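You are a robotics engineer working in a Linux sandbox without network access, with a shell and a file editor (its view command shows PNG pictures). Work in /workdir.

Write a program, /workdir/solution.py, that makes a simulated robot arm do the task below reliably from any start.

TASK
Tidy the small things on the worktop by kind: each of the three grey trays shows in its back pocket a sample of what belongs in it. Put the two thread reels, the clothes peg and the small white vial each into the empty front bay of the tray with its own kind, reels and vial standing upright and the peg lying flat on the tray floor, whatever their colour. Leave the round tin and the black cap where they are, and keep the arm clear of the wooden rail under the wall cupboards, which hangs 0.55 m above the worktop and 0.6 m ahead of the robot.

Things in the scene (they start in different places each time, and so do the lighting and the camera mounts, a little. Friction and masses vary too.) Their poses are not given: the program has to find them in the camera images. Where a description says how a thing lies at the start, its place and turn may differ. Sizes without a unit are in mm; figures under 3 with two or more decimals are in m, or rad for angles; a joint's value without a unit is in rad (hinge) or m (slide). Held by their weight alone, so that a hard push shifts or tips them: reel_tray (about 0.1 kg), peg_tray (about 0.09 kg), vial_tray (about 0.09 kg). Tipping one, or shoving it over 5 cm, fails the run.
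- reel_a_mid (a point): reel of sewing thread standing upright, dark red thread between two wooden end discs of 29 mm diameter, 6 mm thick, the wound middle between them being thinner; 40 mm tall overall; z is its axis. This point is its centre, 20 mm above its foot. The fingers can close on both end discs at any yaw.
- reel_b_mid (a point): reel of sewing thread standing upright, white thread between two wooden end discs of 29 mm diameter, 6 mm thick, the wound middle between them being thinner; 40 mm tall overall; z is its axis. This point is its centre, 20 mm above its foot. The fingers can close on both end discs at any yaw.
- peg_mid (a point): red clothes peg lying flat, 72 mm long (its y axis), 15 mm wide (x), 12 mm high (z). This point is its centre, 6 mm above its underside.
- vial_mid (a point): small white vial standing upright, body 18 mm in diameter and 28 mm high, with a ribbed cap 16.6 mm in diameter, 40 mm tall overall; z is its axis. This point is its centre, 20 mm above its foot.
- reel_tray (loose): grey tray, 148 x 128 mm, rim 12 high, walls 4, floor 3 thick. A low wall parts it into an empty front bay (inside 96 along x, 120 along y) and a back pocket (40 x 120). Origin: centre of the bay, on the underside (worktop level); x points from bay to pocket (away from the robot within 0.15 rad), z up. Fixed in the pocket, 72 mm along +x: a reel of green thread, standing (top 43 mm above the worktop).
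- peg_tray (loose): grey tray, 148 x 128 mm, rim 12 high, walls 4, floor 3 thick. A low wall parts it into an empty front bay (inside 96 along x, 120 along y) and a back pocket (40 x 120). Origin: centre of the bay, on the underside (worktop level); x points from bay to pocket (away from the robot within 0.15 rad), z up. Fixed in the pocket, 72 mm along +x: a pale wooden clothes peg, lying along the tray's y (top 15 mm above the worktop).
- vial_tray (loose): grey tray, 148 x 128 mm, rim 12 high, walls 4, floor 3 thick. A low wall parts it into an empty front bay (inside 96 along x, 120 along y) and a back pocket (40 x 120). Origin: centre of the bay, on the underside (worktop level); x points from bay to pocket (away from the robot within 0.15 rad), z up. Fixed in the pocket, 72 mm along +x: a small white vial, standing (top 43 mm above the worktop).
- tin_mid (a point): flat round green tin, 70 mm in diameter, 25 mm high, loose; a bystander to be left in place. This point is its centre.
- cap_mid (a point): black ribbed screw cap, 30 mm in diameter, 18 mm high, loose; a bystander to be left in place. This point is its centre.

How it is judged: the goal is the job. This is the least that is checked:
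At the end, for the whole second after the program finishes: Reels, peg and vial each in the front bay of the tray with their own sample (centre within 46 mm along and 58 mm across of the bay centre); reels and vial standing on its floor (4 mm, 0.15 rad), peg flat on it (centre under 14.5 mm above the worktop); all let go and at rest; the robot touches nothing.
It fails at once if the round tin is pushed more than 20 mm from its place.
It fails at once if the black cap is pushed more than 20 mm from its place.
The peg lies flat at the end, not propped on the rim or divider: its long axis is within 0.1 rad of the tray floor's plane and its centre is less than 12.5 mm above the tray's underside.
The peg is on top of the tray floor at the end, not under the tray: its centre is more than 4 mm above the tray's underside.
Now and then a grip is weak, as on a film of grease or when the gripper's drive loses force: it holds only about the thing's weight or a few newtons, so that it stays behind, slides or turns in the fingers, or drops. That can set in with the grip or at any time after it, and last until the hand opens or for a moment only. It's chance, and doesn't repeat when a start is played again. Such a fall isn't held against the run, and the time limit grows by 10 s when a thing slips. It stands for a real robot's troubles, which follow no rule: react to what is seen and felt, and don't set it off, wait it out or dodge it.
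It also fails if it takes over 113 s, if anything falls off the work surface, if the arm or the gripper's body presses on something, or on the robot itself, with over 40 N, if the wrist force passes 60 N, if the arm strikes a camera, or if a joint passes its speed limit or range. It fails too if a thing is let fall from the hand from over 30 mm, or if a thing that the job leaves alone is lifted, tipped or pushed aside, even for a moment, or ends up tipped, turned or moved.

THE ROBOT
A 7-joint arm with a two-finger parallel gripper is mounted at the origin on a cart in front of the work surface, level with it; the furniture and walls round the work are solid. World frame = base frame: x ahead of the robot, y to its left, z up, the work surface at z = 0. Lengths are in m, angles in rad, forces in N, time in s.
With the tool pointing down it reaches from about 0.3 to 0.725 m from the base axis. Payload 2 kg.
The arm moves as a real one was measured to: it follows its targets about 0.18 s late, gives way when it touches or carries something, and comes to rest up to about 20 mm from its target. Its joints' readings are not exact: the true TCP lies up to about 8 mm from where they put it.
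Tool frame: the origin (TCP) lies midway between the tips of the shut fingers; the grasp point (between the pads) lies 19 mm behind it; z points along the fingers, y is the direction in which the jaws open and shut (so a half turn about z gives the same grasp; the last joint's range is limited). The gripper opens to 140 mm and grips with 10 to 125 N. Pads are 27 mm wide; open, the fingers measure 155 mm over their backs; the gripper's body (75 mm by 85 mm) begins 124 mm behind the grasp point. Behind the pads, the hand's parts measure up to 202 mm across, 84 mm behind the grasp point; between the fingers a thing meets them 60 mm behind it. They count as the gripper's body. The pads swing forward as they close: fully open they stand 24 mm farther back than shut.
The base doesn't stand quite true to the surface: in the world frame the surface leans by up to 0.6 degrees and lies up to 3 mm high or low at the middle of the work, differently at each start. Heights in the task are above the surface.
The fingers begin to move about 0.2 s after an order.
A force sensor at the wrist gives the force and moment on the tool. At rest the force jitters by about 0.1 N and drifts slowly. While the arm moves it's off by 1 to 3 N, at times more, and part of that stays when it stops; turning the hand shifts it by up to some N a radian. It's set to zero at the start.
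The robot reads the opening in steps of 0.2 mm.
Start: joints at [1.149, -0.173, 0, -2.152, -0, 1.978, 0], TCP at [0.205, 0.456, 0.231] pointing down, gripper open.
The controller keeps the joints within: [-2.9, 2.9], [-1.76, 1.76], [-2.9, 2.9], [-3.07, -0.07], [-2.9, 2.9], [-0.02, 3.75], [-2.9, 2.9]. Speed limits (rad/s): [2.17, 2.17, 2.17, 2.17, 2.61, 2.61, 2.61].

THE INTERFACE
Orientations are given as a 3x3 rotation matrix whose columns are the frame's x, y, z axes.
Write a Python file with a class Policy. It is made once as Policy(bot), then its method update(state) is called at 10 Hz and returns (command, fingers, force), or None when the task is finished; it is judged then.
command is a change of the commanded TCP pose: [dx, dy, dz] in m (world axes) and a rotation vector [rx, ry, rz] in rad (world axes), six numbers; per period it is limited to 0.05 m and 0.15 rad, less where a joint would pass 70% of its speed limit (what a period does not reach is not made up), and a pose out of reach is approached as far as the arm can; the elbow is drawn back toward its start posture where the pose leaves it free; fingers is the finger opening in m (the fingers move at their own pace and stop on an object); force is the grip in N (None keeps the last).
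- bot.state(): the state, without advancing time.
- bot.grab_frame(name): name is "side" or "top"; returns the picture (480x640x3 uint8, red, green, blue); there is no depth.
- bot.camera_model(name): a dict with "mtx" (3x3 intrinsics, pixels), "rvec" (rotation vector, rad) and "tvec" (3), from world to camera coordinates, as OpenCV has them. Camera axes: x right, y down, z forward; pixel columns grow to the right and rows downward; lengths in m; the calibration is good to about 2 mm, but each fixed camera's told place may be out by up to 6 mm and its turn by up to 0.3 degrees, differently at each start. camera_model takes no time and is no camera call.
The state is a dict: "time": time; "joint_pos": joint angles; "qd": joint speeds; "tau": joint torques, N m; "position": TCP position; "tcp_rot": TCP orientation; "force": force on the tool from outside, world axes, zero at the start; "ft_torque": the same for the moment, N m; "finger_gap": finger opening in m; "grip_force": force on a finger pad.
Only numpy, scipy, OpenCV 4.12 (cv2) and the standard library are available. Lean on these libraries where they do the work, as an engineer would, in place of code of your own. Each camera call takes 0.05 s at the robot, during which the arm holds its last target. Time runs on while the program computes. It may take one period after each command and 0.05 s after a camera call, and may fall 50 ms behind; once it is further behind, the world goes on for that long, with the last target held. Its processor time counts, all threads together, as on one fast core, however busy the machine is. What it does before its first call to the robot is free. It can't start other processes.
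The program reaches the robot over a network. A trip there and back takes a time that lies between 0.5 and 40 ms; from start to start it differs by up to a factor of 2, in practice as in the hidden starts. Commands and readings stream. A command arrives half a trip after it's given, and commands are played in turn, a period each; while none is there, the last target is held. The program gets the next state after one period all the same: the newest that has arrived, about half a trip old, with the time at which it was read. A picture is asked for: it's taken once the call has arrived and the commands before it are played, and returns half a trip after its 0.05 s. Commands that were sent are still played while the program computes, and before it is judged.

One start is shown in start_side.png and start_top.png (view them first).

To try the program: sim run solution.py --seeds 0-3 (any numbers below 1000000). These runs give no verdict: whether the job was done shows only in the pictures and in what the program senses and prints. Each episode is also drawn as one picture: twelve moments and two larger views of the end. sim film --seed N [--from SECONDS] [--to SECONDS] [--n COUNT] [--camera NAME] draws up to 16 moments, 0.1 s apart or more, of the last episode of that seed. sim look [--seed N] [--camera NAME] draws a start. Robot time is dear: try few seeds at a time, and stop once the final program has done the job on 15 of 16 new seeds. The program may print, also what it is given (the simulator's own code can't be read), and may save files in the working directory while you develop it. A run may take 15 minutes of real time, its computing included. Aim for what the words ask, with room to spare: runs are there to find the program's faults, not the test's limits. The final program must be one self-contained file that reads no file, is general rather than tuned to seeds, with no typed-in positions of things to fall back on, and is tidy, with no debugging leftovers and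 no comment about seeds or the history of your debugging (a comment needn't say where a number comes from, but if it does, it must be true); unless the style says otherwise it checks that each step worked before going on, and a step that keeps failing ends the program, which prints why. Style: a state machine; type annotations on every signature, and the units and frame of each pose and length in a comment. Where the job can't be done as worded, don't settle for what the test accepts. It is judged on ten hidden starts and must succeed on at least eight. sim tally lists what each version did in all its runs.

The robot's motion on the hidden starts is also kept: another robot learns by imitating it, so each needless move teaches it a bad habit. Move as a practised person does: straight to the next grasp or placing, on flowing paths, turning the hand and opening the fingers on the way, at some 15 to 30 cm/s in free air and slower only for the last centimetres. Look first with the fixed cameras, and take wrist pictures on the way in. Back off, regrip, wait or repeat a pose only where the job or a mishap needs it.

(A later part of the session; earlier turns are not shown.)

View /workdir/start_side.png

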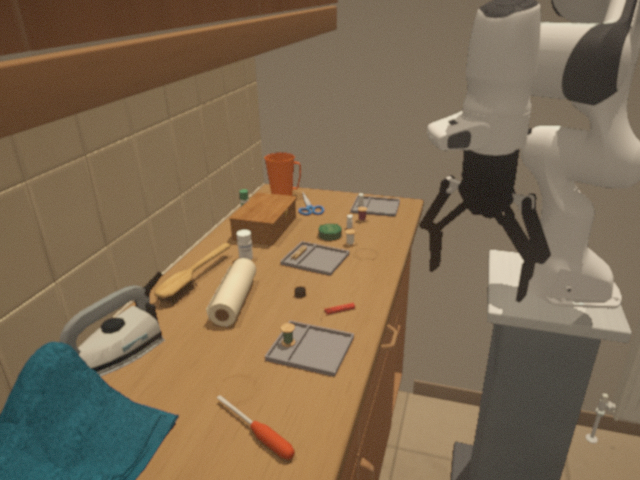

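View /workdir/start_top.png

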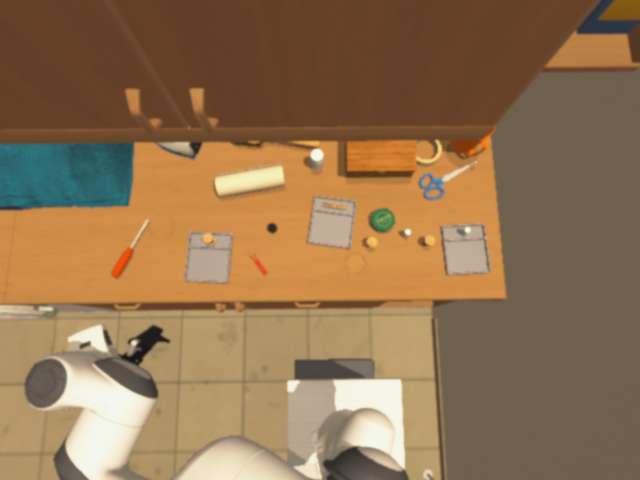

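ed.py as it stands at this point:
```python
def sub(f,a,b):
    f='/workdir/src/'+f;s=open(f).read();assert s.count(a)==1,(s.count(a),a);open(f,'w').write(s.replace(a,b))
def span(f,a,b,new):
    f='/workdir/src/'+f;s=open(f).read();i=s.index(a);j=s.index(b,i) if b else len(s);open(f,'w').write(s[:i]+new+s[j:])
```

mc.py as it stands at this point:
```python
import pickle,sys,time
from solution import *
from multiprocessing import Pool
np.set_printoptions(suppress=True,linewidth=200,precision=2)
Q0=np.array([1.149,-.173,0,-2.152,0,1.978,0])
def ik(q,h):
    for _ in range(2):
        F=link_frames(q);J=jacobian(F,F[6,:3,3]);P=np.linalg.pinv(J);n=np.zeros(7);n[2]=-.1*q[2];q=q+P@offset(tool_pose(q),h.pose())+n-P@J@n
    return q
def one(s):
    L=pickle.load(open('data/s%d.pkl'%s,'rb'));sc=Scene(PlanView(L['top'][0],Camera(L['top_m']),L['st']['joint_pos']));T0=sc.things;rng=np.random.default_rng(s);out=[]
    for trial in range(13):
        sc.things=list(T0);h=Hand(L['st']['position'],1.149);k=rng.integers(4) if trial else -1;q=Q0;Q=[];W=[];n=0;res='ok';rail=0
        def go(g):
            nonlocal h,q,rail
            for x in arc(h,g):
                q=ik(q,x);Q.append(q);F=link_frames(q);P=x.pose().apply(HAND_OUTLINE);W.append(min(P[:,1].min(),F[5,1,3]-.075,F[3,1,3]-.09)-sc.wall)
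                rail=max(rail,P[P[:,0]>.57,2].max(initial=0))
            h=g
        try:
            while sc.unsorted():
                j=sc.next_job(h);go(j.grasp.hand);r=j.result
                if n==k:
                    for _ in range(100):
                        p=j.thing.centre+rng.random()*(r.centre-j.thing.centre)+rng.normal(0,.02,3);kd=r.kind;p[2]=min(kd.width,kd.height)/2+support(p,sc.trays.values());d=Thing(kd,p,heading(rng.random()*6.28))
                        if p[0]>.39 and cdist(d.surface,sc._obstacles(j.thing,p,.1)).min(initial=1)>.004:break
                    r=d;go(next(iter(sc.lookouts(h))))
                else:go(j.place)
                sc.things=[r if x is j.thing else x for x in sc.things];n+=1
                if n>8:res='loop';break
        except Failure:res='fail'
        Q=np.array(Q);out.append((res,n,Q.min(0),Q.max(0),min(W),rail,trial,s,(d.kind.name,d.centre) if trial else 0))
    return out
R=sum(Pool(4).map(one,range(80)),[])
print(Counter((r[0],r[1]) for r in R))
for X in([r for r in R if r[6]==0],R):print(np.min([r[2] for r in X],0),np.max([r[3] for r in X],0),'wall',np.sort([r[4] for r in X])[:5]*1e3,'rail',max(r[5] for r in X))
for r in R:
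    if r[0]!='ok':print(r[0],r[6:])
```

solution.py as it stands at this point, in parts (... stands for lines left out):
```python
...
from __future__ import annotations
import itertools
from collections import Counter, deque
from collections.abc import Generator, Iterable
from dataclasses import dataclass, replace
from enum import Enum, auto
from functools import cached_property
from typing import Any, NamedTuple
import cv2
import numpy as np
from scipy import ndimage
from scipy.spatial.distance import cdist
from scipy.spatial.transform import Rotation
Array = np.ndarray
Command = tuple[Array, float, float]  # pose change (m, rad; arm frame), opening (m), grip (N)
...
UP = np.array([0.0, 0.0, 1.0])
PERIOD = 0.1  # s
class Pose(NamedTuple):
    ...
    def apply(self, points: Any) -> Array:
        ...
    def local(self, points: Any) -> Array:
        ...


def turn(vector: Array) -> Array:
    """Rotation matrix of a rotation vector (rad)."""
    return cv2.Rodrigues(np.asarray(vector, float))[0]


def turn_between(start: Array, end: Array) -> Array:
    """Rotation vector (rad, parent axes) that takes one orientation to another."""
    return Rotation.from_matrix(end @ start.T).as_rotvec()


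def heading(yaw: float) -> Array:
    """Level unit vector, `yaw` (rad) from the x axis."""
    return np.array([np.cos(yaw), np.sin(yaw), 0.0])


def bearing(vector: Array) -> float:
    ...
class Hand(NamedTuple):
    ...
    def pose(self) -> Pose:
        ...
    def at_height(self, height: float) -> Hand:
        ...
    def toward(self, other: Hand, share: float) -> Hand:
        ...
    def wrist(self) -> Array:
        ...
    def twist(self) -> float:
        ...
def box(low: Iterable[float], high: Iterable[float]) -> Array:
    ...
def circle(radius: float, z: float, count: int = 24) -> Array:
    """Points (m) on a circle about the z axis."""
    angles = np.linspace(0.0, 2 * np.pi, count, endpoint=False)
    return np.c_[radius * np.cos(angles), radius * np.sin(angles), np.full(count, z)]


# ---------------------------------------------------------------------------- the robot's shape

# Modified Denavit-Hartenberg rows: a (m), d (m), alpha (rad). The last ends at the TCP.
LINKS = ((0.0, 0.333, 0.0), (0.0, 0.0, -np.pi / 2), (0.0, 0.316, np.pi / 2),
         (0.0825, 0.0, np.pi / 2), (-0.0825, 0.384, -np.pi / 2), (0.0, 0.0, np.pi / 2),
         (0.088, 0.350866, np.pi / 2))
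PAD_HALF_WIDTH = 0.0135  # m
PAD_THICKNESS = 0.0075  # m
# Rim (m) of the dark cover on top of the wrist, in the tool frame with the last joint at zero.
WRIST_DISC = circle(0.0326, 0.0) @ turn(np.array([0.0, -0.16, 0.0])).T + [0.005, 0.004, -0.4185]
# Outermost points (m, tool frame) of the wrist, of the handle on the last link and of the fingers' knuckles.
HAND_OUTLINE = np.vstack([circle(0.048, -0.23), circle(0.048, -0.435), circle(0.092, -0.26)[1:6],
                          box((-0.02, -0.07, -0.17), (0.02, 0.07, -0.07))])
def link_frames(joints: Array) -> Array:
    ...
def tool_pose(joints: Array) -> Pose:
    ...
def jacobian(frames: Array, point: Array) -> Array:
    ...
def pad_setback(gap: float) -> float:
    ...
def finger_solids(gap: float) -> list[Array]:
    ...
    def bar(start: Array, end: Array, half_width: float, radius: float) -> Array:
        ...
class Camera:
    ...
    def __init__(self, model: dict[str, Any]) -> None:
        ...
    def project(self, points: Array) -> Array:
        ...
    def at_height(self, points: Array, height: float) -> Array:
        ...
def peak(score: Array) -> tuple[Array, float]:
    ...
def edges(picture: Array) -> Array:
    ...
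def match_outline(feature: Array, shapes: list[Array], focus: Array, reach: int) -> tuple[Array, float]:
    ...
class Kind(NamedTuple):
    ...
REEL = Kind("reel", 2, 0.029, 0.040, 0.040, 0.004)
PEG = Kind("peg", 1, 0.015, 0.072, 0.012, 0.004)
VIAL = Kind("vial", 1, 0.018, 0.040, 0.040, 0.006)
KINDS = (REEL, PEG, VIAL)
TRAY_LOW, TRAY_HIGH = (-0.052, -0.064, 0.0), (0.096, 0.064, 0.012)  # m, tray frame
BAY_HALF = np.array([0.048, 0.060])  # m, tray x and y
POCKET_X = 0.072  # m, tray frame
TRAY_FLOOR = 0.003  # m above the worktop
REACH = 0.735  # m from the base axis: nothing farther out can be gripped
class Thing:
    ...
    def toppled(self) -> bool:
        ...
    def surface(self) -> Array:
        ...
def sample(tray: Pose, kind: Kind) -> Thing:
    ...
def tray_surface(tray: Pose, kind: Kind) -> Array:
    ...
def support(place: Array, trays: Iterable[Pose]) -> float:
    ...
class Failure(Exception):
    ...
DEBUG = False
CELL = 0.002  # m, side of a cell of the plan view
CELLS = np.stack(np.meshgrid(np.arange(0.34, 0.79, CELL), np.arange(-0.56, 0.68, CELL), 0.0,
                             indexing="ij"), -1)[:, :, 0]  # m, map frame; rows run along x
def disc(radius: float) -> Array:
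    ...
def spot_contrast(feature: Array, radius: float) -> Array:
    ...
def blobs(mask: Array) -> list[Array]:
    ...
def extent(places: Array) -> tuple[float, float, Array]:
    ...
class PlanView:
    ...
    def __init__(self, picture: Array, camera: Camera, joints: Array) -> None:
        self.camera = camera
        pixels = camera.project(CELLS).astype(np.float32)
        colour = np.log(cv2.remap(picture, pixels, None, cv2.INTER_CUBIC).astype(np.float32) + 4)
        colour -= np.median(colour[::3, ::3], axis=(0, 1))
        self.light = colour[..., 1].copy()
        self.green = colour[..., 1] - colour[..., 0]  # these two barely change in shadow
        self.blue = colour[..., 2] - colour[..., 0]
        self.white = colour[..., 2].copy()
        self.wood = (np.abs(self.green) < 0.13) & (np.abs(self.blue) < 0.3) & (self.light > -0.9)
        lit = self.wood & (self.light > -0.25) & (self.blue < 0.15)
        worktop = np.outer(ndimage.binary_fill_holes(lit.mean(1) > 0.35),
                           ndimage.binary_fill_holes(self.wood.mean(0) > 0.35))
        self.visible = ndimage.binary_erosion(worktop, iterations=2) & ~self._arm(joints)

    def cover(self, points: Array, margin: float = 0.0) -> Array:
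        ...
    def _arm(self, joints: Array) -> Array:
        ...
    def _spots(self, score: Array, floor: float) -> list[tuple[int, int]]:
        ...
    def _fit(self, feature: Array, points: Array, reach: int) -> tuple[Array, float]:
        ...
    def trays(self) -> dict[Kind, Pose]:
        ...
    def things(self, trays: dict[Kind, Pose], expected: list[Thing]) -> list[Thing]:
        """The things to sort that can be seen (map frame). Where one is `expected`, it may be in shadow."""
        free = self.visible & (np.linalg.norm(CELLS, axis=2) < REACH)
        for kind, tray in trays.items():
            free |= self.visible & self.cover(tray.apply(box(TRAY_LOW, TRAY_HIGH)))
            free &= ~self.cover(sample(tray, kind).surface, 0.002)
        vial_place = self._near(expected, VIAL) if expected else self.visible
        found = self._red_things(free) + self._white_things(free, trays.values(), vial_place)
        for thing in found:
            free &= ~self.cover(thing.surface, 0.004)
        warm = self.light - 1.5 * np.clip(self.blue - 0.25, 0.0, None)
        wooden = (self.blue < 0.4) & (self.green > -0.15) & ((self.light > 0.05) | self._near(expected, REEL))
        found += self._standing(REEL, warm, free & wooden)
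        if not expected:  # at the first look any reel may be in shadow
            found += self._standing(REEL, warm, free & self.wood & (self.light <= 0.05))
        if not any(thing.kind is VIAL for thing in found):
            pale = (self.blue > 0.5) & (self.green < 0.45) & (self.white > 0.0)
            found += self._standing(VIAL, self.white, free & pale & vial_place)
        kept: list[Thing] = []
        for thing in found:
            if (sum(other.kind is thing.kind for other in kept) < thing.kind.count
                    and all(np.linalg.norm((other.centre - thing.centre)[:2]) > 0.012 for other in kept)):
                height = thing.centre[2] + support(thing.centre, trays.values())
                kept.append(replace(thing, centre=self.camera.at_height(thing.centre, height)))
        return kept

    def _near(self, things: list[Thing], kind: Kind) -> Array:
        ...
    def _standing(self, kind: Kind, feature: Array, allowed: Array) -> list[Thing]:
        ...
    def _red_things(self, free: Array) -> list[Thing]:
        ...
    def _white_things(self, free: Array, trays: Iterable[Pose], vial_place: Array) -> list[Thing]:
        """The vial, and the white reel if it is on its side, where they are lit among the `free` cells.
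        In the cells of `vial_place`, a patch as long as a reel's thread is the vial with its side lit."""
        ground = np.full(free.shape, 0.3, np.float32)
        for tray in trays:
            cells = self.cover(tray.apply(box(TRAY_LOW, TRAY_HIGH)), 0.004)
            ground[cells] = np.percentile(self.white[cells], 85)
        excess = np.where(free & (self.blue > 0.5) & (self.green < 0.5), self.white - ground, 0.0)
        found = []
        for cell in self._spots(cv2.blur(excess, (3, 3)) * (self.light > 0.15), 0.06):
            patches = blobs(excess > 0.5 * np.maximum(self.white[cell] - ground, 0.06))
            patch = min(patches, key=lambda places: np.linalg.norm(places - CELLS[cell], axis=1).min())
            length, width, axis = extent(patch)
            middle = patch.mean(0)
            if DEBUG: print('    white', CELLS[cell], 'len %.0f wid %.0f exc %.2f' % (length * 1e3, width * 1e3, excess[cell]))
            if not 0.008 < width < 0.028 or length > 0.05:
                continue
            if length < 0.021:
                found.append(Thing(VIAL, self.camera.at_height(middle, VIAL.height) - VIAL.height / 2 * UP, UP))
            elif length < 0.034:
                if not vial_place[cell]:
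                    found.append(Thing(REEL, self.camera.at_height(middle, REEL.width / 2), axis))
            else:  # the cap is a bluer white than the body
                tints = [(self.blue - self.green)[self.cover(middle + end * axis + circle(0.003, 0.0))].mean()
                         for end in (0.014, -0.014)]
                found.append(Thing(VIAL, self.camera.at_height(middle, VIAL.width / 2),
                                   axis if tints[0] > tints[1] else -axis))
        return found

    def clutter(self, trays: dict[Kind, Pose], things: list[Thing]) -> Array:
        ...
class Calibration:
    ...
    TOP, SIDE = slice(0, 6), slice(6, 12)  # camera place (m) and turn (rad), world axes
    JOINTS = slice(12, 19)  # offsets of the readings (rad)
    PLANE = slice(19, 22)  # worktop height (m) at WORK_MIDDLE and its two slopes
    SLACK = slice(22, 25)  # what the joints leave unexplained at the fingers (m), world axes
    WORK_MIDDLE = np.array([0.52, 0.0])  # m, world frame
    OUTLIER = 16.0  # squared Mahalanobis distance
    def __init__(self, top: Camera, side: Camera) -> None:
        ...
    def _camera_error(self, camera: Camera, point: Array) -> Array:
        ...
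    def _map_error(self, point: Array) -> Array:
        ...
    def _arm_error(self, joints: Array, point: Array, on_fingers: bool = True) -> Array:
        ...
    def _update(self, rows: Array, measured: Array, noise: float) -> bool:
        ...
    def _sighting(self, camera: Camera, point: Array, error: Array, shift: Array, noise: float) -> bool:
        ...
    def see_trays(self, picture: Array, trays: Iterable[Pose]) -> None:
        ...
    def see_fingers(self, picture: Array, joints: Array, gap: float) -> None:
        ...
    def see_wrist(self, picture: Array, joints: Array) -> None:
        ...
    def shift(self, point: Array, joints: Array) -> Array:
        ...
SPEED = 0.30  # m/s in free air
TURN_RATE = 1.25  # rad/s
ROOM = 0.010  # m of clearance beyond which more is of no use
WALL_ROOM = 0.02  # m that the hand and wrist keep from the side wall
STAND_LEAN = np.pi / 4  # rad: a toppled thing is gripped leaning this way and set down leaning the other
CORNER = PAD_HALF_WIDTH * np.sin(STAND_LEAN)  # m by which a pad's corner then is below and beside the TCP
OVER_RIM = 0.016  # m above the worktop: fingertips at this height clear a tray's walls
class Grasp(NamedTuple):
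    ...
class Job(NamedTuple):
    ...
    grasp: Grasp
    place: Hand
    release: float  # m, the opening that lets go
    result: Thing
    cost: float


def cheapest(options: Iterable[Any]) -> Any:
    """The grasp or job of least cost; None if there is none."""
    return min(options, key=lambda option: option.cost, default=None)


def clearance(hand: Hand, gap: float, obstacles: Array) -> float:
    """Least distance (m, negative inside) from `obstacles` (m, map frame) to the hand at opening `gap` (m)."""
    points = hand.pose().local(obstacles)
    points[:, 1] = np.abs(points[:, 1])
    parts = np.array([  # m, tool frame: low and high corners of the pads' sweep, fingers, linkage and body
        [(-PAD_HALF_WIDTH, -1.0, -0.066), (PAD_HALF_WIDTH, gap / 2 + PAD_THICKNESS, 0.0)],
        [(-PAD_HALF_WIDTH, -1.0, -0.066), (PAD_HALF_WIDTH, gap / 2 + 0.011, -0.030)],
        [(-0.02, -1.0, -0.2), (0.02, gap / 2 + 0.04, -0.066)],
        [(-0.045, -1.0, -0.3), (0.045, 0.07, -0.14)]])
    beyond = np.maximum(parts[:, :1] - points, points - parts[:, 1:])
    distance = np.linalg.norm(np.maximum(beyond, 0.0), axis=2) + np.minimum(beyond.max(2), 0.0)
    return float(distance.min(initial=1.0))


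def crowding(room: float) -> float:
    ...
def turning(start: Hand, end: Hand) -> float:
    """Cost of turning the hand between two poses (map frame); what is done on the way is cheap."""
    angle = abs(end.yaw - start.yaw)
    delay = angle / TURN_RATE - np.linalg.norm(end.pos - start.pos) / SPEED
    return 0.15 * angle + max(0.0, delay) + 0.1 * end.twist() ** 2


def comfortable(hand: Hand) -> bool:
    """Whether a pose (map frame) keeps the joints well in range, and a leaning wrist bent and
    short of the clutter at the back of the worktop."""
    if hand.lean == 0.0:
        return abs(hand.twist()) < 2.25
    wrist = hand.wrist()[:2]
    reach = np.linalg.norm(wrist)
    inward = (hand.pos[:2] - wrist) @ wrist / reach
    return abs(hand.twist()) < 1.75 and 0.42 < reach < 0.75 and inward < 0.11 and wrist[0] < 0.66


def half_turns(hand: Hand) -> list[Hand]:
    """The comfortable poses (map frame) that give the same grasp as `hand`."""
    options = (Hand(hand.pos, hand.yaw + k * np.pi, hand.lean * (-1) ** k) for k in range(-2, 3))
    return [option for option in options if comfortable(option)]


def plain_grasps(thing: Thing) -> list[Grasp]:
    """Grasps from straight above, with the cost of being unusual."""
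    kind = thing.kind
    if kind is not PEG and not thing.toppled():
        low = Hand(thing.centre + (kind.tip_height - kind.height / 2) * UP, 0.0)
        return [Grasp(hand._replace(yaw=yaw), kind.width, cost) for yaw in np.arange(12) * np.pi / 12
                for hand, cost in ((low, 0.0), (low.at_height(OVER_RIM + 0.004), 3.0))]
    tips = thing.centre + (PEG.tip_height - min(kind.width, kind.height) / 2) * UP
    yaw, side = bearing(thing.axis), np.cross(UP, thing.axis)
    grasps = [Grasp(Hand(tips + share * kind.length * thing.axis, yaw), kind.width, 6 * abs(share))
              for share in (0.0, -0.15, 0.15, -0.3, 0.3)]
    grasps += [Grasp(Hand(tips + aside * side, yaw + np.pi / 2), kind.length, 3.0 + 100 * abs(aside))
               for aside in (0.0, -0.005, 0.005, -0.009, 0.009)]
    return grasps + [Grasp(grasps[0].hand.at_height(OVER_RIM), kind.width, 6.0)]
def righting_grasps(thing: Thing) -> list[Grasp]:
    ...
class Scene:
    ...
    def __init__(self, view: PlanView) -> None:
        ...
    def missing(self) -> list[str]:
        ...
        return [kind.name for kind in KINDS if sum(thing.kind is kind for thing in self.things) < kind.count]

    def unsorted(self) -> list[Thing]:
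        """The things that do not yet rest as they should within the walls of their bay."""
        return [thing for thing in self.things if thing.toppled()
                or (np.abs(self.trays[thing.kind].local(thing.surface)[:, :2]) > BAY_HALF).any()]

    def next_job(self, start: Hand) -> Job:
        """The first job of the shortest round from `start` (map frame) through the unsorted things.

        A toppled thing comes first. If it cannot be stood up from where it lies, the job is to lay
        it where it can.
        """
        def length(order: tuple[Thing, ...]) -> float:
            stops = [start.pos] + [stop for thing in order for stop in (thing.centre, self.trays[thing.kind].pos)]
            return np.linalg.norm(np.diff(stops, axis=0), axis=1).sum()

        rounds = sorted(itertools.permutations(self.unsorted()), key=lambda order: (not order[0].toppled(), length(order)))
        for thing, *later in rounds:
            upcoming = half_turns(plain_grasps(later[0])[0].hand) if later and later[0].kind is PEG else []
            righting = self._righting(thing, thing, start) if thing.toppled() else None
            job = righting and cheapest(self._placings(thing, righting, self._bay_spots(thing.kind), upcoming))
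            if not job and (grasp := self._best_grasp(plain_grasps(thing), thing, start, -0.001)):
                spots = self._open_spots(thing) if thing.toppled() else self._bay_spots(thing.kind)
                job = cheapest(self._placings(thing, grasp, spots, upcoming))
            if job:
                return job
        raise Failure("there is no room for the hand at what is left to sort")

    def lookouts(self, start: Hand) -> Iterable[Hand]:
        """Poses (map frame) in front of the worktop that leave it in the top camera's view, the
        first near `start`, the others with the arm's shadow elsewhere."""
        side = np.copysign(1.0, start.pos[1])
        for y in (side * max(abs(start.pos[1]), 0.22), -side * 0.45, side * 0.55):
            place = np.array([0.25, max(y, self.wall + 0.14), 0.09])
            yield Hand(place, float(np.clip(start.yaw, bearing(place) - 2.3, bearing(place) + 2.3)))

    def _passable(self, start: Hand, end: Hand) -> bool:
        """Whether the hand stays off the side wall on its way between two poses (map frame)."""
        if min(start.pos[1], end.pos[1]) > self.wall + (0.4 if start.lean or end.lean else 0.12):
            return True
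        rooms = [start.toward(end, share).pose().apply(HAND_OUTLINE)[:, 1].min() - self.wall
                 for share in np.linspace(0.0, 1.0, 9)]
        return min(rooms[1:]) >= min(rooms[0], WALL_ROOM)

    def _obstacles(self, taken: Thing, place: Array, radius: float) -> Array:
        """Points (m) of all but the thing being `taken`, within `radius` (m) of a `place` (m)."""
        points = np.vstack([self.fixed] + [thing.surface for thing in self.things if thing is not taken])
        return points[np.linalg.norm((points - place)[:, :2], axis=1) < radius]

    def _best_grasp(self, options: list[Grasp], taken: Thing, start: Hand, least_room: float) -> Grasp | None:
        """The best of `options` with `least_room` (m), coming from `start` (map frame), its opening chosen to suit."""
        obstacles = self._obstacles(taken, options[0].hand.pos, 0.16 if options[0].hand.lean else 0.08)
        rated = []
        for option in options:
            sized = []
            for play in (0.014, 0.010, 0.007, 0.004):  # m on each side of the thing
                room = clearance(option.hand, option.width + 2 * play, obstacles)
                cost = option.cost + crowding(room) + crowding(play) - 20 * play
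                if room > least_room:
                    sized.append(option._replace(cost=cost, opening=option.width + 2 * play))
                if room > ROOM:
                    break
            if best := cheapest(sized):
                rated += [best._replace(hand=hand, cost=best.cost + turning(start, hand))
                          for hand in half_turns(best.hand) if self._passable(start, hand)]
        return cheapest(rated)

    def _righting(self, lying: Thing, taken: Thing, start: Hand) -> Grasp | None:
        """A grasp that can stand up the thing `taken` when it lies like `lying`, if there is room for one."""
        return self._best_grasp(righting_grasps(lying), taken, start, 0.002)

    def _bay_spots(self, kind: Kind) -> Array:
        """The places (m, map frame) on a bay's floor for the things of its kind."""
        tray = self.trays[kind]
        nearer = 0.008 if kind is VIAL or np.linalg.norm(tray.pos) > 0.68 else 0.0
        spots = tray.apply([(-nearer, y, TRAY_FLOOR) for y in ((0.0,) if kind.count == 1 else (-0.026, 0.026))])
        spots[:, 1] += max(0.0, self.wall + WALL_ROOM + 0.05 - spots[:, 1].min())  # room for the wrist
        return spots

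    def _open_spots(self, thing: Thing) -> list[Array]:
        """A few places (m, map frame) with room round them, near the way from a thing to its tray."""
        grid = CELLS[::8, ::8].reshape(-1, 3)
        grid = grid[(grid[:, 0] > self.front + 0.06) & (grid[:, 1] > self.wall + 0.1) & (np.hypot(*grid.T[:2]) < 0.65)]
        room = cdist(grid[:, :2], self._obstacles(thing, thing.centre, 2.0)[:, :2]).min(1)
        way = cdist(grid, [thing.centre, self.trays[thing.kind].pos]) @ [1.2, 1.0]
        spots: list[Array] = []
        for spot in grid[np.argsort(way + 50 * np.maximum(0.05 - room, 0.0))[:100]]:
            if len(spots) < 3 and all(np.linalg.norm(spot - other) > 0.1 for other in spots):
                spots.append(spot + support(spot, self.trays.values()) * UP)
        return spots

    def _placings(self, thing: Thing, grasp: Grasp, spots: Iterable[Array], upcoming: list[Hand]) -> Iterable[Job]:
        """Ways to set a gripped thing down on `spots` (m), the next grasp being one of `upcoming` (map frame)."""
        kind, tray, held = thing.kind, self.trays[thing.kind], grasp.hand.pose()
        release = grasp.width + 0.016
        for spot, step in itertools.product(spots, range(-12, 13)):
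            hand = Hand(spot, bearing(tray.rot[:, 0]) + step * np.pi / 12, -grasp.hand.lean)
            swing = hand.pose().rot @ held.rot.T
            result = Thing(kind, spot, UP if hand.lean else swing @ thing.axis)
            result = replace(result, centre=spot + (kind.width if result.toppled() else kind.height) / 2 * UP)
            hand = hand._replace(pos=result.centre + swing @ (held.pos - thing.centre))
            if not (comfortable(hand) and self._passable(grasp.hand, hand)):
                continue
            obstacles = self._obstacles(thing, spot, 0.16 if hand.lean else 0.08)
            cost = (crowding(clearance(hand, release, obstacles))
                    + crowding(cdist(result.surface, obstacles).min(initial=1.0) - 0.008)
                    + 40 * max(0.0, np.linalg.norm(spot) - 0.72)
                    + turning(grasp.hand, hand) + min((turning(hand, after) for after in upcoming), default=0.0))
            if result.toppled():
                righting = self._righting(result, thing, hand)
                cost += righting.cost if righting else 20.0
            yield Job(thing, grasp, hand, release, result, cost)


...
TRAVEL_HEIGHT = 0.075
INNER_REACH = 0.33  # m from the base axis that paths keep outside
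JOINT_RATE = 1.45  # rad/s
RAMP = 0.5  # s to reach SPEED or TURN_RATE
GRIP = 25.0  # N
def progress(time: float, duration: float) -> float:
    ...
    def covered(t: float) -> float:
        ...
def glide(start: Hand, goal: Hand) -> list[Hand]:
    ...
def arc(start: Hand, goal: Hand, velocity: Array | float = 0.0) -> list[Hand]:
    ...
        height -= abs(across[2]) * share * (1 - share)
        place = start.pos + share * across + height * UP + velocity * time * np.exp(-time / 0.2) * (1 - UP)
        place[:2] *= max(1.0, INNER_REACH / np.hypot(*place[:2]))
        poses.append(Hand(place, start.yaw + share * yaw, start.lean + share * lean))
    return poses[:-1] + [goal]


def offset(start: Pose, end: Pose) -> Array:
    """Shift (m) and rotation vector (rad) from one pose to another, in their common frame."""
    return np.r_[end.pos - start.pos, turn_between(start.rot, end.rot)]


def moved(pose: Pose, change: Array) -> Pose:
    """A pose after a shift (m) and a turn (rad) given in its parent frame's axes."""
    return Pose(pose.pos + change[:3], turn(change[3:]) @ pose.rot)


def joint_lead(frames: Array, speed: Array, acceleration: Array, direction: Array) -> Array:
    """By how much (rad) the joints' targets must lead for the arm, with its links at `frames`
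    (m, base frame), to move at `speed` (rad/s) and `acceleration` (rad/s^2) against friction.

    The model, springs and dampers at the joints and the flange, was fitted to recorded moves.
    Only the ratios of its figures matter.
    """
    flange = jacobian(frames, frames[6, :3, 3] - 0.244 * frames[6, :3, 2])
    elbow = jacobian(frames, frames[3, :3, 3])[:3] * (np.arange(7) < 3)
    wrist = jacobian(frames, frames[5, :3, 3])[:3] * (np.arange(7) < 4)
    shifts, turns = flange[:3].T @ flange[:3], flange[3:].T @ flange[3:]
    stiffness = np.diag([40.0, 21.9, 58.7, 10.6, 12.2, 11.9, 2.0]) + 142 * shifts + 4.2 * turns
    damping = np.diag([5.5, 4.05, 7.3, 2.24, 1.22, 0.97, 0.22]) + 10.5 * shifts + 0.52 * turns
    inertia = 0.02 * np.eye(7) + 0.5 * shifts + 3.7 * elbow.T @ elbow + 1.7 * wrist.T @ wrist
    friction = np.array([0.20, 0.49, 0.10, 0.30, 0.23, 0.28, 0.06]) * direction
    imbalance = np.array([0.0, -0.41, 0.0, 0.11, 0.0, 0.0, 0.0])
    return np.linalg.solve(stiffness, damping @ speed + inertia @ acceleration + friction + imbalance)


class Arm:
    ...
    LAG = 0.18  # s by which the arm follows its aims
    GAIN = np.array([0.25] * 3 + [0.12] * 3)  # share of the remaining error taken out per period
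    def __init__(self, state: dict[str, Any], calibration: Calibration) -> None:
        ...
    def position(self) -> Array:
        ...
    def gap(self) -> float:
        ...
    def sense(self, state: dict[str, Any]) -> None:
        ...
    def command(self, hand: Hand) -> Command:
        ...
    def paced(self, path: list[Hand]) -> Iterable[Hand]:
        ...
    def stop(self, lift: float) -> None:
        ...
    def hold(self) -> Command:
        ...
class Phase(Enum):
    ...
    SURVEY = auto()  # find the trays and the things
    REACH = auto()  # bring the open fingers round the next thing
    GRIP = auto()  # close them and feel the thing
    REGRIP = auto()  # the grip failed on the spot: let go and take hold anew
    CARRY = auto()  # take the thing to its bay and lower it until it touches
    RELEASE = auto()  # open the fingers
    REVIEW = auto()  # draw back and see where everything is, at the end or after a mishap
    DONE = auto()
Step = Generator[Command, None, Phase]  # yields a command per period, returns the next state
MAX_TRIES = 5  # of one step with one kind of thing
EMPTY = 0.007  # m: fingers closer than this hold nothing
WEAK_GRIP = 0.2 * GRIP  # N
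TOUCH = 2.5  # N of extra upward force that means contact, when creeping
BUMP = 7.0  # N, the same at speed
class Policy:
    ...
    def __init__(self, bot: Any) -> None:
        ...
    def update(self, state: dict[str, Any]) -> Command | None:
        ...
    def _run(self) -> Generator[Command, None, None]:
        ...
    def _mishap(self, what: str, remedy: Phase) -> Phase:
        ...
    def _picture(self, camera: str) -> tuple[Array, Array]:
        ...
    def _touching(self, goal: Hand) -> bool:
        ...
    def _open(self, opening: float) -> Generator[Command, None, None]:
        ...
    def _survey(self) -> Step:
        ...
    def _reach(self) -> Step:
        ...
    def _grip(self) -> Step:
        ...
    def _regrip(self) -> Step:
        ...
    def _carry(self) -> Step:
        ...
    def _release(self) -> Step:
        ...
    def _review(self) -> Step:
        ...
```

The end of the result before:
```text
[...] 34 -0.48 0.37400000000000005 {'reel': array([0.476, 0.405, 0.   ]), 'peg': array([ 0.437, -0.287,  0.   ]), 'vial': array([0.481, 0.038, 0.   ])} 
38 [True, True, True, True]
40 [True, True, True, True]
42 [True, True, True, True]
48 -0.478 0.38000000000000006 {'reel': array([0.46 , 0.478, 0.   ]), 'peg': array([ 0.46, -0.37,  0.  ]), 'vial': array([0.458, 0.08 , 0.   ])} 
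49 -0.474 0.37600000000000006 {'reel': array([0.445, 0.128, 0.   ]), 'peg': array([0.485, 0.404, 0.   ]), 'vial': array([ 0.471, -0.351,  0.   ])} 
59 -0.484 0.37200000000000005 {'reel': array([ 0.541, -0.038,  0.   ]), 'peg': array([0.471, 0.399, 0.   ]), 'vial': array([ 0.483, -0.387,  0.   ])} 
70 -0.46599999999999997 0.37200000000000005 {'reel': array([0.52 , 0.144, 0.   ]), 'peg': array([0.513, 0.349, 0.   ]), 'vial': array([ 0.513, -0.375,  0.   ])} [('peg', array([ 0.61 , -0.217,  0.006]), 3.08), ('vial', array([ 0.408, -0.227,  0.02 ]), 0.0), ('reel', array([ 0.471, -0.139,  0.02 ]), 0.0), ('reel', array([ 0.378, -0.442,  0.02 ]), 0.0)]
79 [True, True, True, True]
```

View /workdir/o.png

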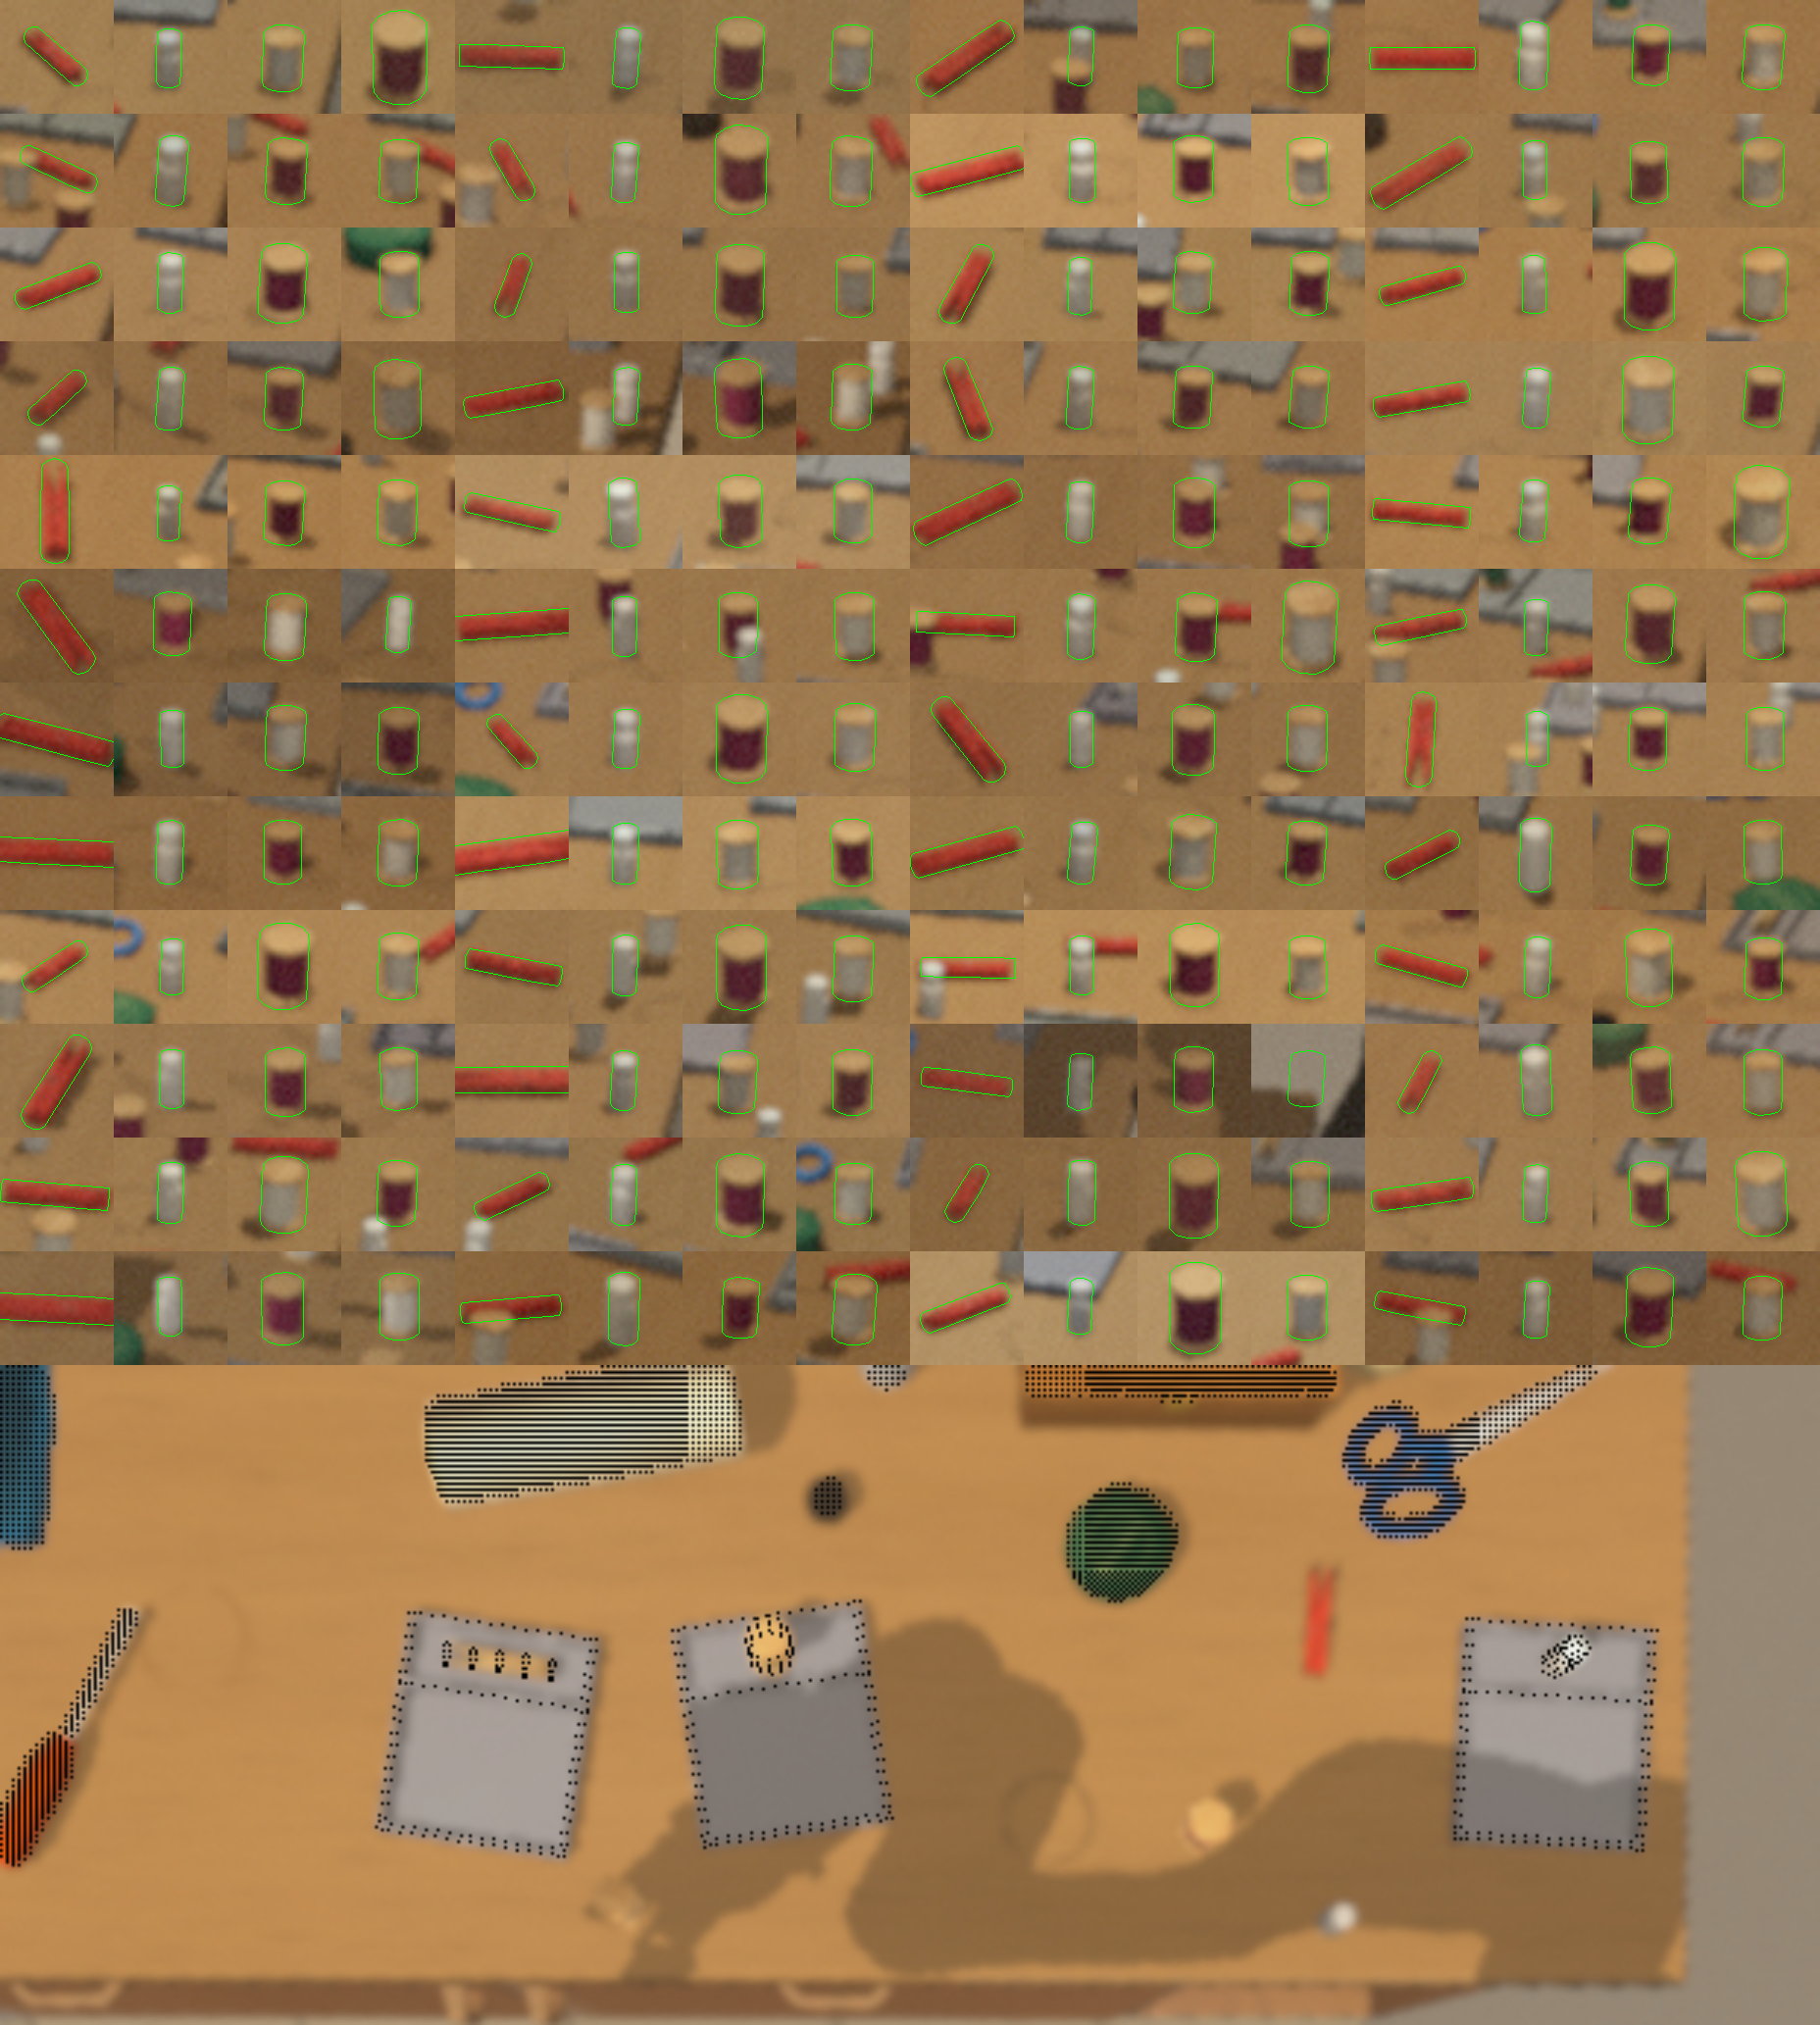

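```bash
cd /workdir; python3 - <<'E'
from ed import *
span('b_see.py','        if not expected:  # at the first','        if not any(thing.kind is VIAL','')
sub('b_see.py','(self.light > 0.05)','(self.light > 0.13)')
sub('b_see.py','(self.light > 0.15), 0.06)','(self.white > 0.87), 0.06)')
span('b_see.py','        lit = self.wood','        self.visible =','''        worktop = np.outer(ndimage.binary_fill_holes(self.wood.mean(1) > 0.6),
                           ndimage.binary_fill_holes(self.wood.mean(0) > 0.35))
''')
span('d_plan.py','def comfortable','def half_turns','''def comfortable(hand: Hand) -> bool:
    """Whether a pose (map frame) suits the last joint, and keeps a leaning wrist within reach
    and short of the clutter at the back of the worktop."""
    if hand.lean == 0.0:
        return abs(hand.twist()) < 2.25
    wrist = hand.wrist()
    return abs(hand.twist()) < 2.6 and 0.4 < np.hypot(*wrist[:2]) < 0.75 and wrist[0] < 0.66


def joints_allow(start: Hand, end: Hand) -> bool:
    """Whether the joints stay within their working range between two poses (map frame)."""
    if not (start.lean or end.lean):
        return True
    upright = start._replace(lean=0.0)
    joints = np.array([bearing(start.pos), 0.2, 0.0, -2.1, 0.0, 2.3, upright.twist()])
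    for hand in [upright] + [a.toward(b, share) for a, b, count in ((upright, start, 4), (start, end, 12))
                             for share in np.linspace(0.0, 1.0, count)]:
        for _ in range(2):  # Newton steps, the third joint kept at zero as the controller tends to
            rates = jacobian(link_frames(joints), hand.pos) * (np.arange(7) != 2)
            joints += np.linalg.pinv(rates) @ offset(tool_pose(joints), hand.pose())
        if (joints < JOINT_LOW).any() or (joints > JOINT_HIGH).any():
            return False
    return True


''')
s=open('src/e_arm.py').read();i=s.index('def offset');j=s.index('def joint_lead');blk=s[i:j];open('src/e_arm.py','w').write(s[:i]+s[j:])
span('a_geom.py','def turn_between','def heading',blk.replace('turn_between(start.rot, end.rot)','Rotation.from_matrix(end.rot @ start.rot.T).as_rotvec()'))
sub('a_geom.py','PAD_HALF_WIDTH = ','''# Working range (rad): well inside the limits, and short of a straight elbow or wrist.
JOINT_LOW = np.array([-2.5, -1.4, -2.5, -2.98, -2.4, 0.9, -2.55])
JOINT_HIGH = np.array([2.5, 1.3, 2.5, -0.8, 2.4, 2.85, 2.55])
PAD_HALF_WIDTH = ''')
span('d_plan.py','def cheapest','def clearance','''def by_cost(options: Iterable[Any]) -> list[Any]:
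    """Grasps or jobs, cheapest first."""
    return sorted(options, key=lambda option: option.cost)


''')
span('d_plan.py','    def next_job','    def lookouts','''    def next_job(self, start: Hand) -> Job:
        """The first job of the shortest round from `start` (map frame) through the unsorted
        things. A toppled thing comes first, while there is most room for it."""
        def rank(order: tuple[Thing, ...]) -> tuple[bool, float]:
            stops = [start.pos] + [stop for thing in order for stop in (thing.centre, self.trays[thing.kind].pos)]
            return not order[0].toppled(), np.linalg.norm(np.diff(stops, axis=0), axis=1).sum()

        rounds: dict[Thing, list[Thing]] = {}
        for first, *later in sorted(itertools.permutations(self.unsorted()), key=rank):
            rounds.setdefault(first, later)
        for thing, later in rounds.items():
            if thing.toppled():
                job = self._standing_up(thing, thing, start) or self._laying_out(thing, start)
            else:
                upcoming = half_turns(plain_grasps(later[0])[0].hand) if later and later[0].kind is PEG else []
                job = self._to_bay(thing, thing, self._grasps(plain_grasps(thing), thing, start), start, upcoming)
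            if job:
                return job
        raise Failure("there is no room for the hand at what is left to sort")

''')
sub('d_plan.py','    def _passable','''    def _to_bay(self, thing: Thing, taken: Thing, grasps: list[Grasp], start: Hand, upcoming: list[Hand]) -> Job | None:
        """The job of putting a thing in its bay by the first of `grasps` that works from `start` (map frame)."""
        for grasp in grasps:
            if joints_allow(start, grasp.hand):
                for job in self._placings(thing, taken, grasp, self._bay_spots(thing.kind), upcoming):
                    if joints_allow(grasp.hand, job.place):
                        return job
        return None

    def _standing_up(self, lying: Thing, taken: Thing, start: Hand) -> Job | None:
        """The job of standing the thing `taken` in its bay, were it lying like `lying` (map frame)."""
        return self._to_bay(lying, taken, self._grasps(righting_grasps(lying), taken, start), start, [])

    def _laying_out(self, thing: Thing, start: Hand) -> Job | None:
        """The job of laying a toppled thing where it can be stood up, from `start` (map frame)."""
        for grasp in self._grasps(plain_grasps(thing), thing, start)[:2]:
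            for job in self._placings(thing, thing, grasp, self._open_spots(thing), []):
                if self._standing_up(job.result, thing, self.lookouts(job.place)[0]):
                    return job
        return None

    def _passable''')
span('d_plan.py','    def lookouts','    def _to_bay','''    def lookouts(self, start: Hand) -> list[Hand]:
        """Poses (map frame) in front of the worktop that leave it in the top camera's view, the
        first near `start`, the others with the arm's shadow elsewhere."""
        side = np.copysign(1.0, start.pos[1])
        places = [np.array([0.25, max(y, self.wall + 0.14), 0.09])
                  for y in (side * max(abs(start.pos[1]), 0.23), -side * 0.45, side * 0.55)]
        return [Hand(place, bearing(place) + np.clip(start.yaw - bearing(place), -2.2, 2.2)) for place in places]

''')
span('d_plan.py','    def _best_grasp','    def _bay_spots','''    def _grasps(self, options: list[Grasp], taken: Thing, start: Hand) -> list[Grasp]:
        """Those `options` that have room, each with an opening to suit, cheapest from `start` (map frame) first."""
        obstacles = self._obstacles(taken, options[0].hand.pos, 0.16 if options[0].hand.lean else 0.08)
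        grasps = []
        for option in options:
            sized = []
            for play in (0.014, 0.010, 0.007, 0.004):  # m on each side of the thing
                room = clearance(option.hand, option.width + 2 * play, obstacles)
                if room > (0.003 if option.hand.lean else -0.001):
                    cost = option.cost + crowding(room) + crowding(play) - 20 * play
                    sized.append(option._replace(cost=cost, opening=option.width + 2 * play))
                if room > ROOM:
                    break
            grasps += [best._replace(hand=hand, cost=best.cost + turning(start, hand))
                       for best in by_cost(sized)[:1] for hand in half_turns(best.hand) if self._passable(start, hand)]
        return by_cost(grasps)

''')
span('d_plan.py','    def _placings',None,'''    def _placings(self, thing: Thing, taken: Thing, grasp: Grasp, spots: Iterable[Array],
                  upcoming: list[Hand]) -> list[Job]:
        """Ways to set a gripped thing down on `spots` (m), cheapest first if the grasp after it is one
        of `upcoming` (all map frame). A leaning hand swings over, which stands the thing up."""
        kind, held = thing.kind, grasp.hand.pose()
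        release = grasp.width + 0.016
        jobs = []
        for spot in spots:
            obstacles = self._obstacles(taken, spot, 0.16 if grasp.hand.lean else 0.08)
            for yaw in bearing(self.trays[kind].rot[:, 0]) + np.arange(-12, 13) * np.pi / 12:
                hand = Hand(spot, yaw, -grasp.hand.lean)
                swing = hand.pose().rot @ held.rot.T
                result = Thing(kind, spot, UP if hand.lean else swing @ thing.axis)
                result = replace(result, centre=spot + (kind.width if result.toppled() else kind.height) / 2 * UP)
                hand = hand._replace(pos=result.centre + swing @ (held.pos - thing.centre))
                if not (comfortable(hand) and self._passable(grasp.hand, hand)):
                    continue
                hand_room = clearance(hand, release, obstacles)
                thing_room = cdist(result.surface, obstacles).min(initial=1.0)
                cost = (crowding(hand_room) + crowding(thing_room - 0.008) + turning(grasp.hand, hand)
                        + min((turning(hand, after) for after in upcoming), default=0.0))
                if hand_room > 0.0:
                    jobs.append(Job(thing, grasp, hand, release, result, cost))
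        return by_cost(jobs)
''')
span('d_plan.py','    def _bay_spots','    def _open_spots','''    def _bay_spots(self, thing: Thing) -> Array:
        """Places (m, map frame) for a thing on the floor of its bay."""
        tray = self.trays[thing.kind]
        x = -0.008 if thing.kind is VIAL or np.linalg.norm(tray.pos) > 0.68 else 0.0  # m, tray frame
        spots = tray.apply([(x, y, TRAY_FLOOR) for y in ((0.0,) if thing.kind.count == 1 else (-0.026, 0.026))])
        if all(len(self._obstacles(thing, spot, 0.026)) for spot in spots):  # something fell there: try the corners
            spots = tray.apply(box((-0.023, -0.035, TRAY_FLOOR), (0.023, 0.035, TRAY_FLOOR))[::2])
        spots[:, 1] = np.maximum(spots[:, 1], self.wall + WALL_ROOM + 0.05)  # room for the wrist
        return spots

''')
sub('d_plan.py','self._bay_spots(thing.kind), upcoming)','self._bay_spots(taken), upcoming)')
E
cat src/*.py > solution.py; sed -i 's/turn_between(Hand(\*h).pose().rot,st\[.tcp_rot.\])/offset(Hand(*h).pose(),Pose(st["position"],st["tcp_rot"]))[3:]/' tr.py
sed -i 's/j=sc.next_job(h);go/t0=time.process_time();j=sc.next_job(h);TT.append(time.process_time()-t0);go/; s/^def one(s):/def one(s):\n    TT=[]/; s/^    return out/    if max(TT)>2 or sc.missing() or not .368<sc.front<.39 or not -.49<sc.wall<-.46:print(s,max(TT),sc.missing(),sc.front,sc.wall)\n    return out/' mc.py
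echo "print(sum((r[2]<[-2.9,-1.76,-2.9,-3.07,-2.9,0,-2.9]).any() or (r[3]>[2.9,1.76,2.9,-.5,2.9,3.2,2.9]).any() for r in R))" >> mc.py
OMP_NUM_THREADS=1 OPENBLAS_NUM_THREADS=1 python3 mc.py;  python3 det.py d7 d8 d9 d10 d11 d12 d13 d14 r0 r1 r2 r3 r5 r6 r9 r10
```

```text
Counter({('ok', 5): 451, ('ok', 6): 428, ('ok', 4): 108, ('fail', 4): 15, ('fail', 5): 12, ('fail', 2): 10, ('fail', 3): 10, ('ok', 3): 5, ('ok', 7): 1})
[-0.77 -0.61 -0.43 -2.86 -0.23  1.99 -2.21] [ 1.15  0.75  0.27 -1.39  0.13  2.64  2.21] wall [20.18 21.45 21.73 22.02 22.35] rail 0.5204551058075908
[-0.88 -0.61 -0.94 -2.97 -2.05  1.2  -2.56] [ 1.2   1.    0.66 -0.9   2.2   2.93  2.58] wall [18.48 19.1  19.4  19.99 20.11] rail 0.5204551058075908
fail (7, 0, ('reel', array([ 0.41, -0.2 ,  0.01])))
fail (9, 0, ('reel', array([ 0.45, -0.3 ,  0.01])))
fail (5, 2, ('reel', array([0.66, 0.  , 0.01])))
fail (5, 4, ('vial', array([ 0.5 , -0.17,  0.01])))
fail (7, 4, ('reel', array([ 0.52, -0.2 ,  0.01])))
fail (6, 7, ('reel', array([ 0.49, -0.31,  0.02])))
fail (6, 9, ('reel', array([ 0.42, -0.15,  0.01])))
fail (8, 12, ('reel', array([ 0.58, -0.29,  0.01])))
fail (2, 15, ('reel', array([0.45, 0.11, 0.01])))
fail (10, 15, ('reel', array([0.44, 0.08, 0.01])))
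fail (11, 21, ('reel', array([ 0.47, -0.24,  0.01])))
fail (3, 24, ('reel', array([0.43, 0.02, 0.01])))
fail (11, 25, ('reel', array([ 0.5 , -0.36,  0.02])))
fail (1, 30, ('reel', array([0.47, 0.05, 0.01])))
fail (12, 30, ('reel', array([ 0.42, -0.22,  0.01])))
fail (8, 31, ('reel', array([ 0.47, -0.04,  0.01])))
fail (9, 31, ('reel', array([ 0.47, -0.17,  0.01])))
fail (11, 31, ('reel', array([ 0.51, -0.03,  0.01])))
fail (5, 42, ('reel', array([ 0.5 , -0.02,  0.02])))
fail (8, 42, ('reel', array([0.53, 0.19, 0.01])))
fail (1, 43, ('vial', array([ 0.58, -0.17,  0.01])))
fail (2, 43, ('vial', array([ 0.51, -0.35,  0.01])))
fail (9, 43, ('vial', array([ 0.5 , -0.35,  0.01])))
fail (10, 46, ('vial', array([ 0.51, -0.32,  0.01])))
fail (4, 48, ('reel', array([0.45, 0.27, 0.01])))
fail (10, 48, ('vial', array([ 0.58, -0.23,  0.01])))
fail (12, 49, ('reel', array([0.49, 0.02, 0.01])))
fail (5, 55, ('reel', array([ 0.51, -0.11,  0.01])))
fail (11, 55, ('reel', array([ 0.54, -0.19,  0.01])))
fail (1, 57, ('reel', array([0.49, 0.29, 0.01])))
fail (3, 57, ('reel', array([0.53, 0.3 , 0.02])))
fail (7, 57, ('reel', array([0.53, 0.28, 0.02])))
fail (9, 57, ('reel', array([0.53, 0.27, 0.02])))
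fail (12, 57, ('reel', array([0.51, 0.28, 0.02])))
fail (3, 58, ('vial', array([ 0.46, -0.37,  0.01])))
fail (2, 59, ('vial', array([ 0.52, -0.27,  0.01])))
fail (3, 59, ('vial', array([ 0.48, -0.38,  0.01])))
fail (6, 63, ('vial', array([0.46, 0.  , 0.01])))
fail (8, 65, ('reel', array([ 0.51, -0.17,  0.01])))
fail (7, 72, ('vial', array([ 0.47, -0.17,  0.01])))
fail (8, 72, ('vial', array([ 0.47, -0.16,  0.01])))
fail (12, 72, ('vial', array([ 0.47, -0.06,  0.01])))
fail (7, 73, ('reel', array([0.52, 0.16, 0.01])))
fail (10, 73, ('reel', array([0.52, 0.12, 0.01])))
fail (11, 73, ('reel', array([ 0.64, -0.24,  0.01])))
fail (1, 75, ('reel', array([ 0.59, -0.16,  0.01])))
fail (11, 79, ('vial', array([ 0.5 , -0.39,  0.01])))
0
d7 [('reel', True), ('peg', False), ('reel', True), ('vial', True)] 0.05
d8 [('reel', True), ('peg', False), ('vial', True), ('reel', True)] 0.04
d9 [('reel', True), ('peg', False), ('vial', True), ('reel', True)] 0.04
d10 [('reel', True), ('peg', False), ('vial', True), ('reel', True)] 0.04
d11 [('peg', False), ('vial', False), ('reel', False), ('reel', False)] 0.06
d12 [('peg', False), ('vial', False), ('reel', False), ('reel', False)] 0.04
d13 [('peg', False), ('vial', False)] 0.03
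d14 [('peg', False), ('vial', False), ('reel', False), ('reel', False)] 0.04
r0 [('peg', False), ('vial', False), ('reel', False), ('reel', False)] 0.04
r1 [('peg', False), ('vial', False), ('reel', False), ('reel', False)] 0.04
r2 [('peg', False), ('vial', False), ('reel', False), ('reel', False)] 0.04
r3 [('peg', False), ('vial', False), ('reel', False), ('reel', False)] 0.04
r5 [('peg', False), ('vial', False), ('reel', False), ('reel', False)] 0.04
r6 [('peg', False), ('vial', False), ('reel', False), ('reel', False)] 0.04
r9 [('peg', False), ('vial', False), ('reel', False), ('reel', False)] 0.04
r10 [('peg', False), ('vial', False), ('reel', False), ('reel', False)] 0.04
```

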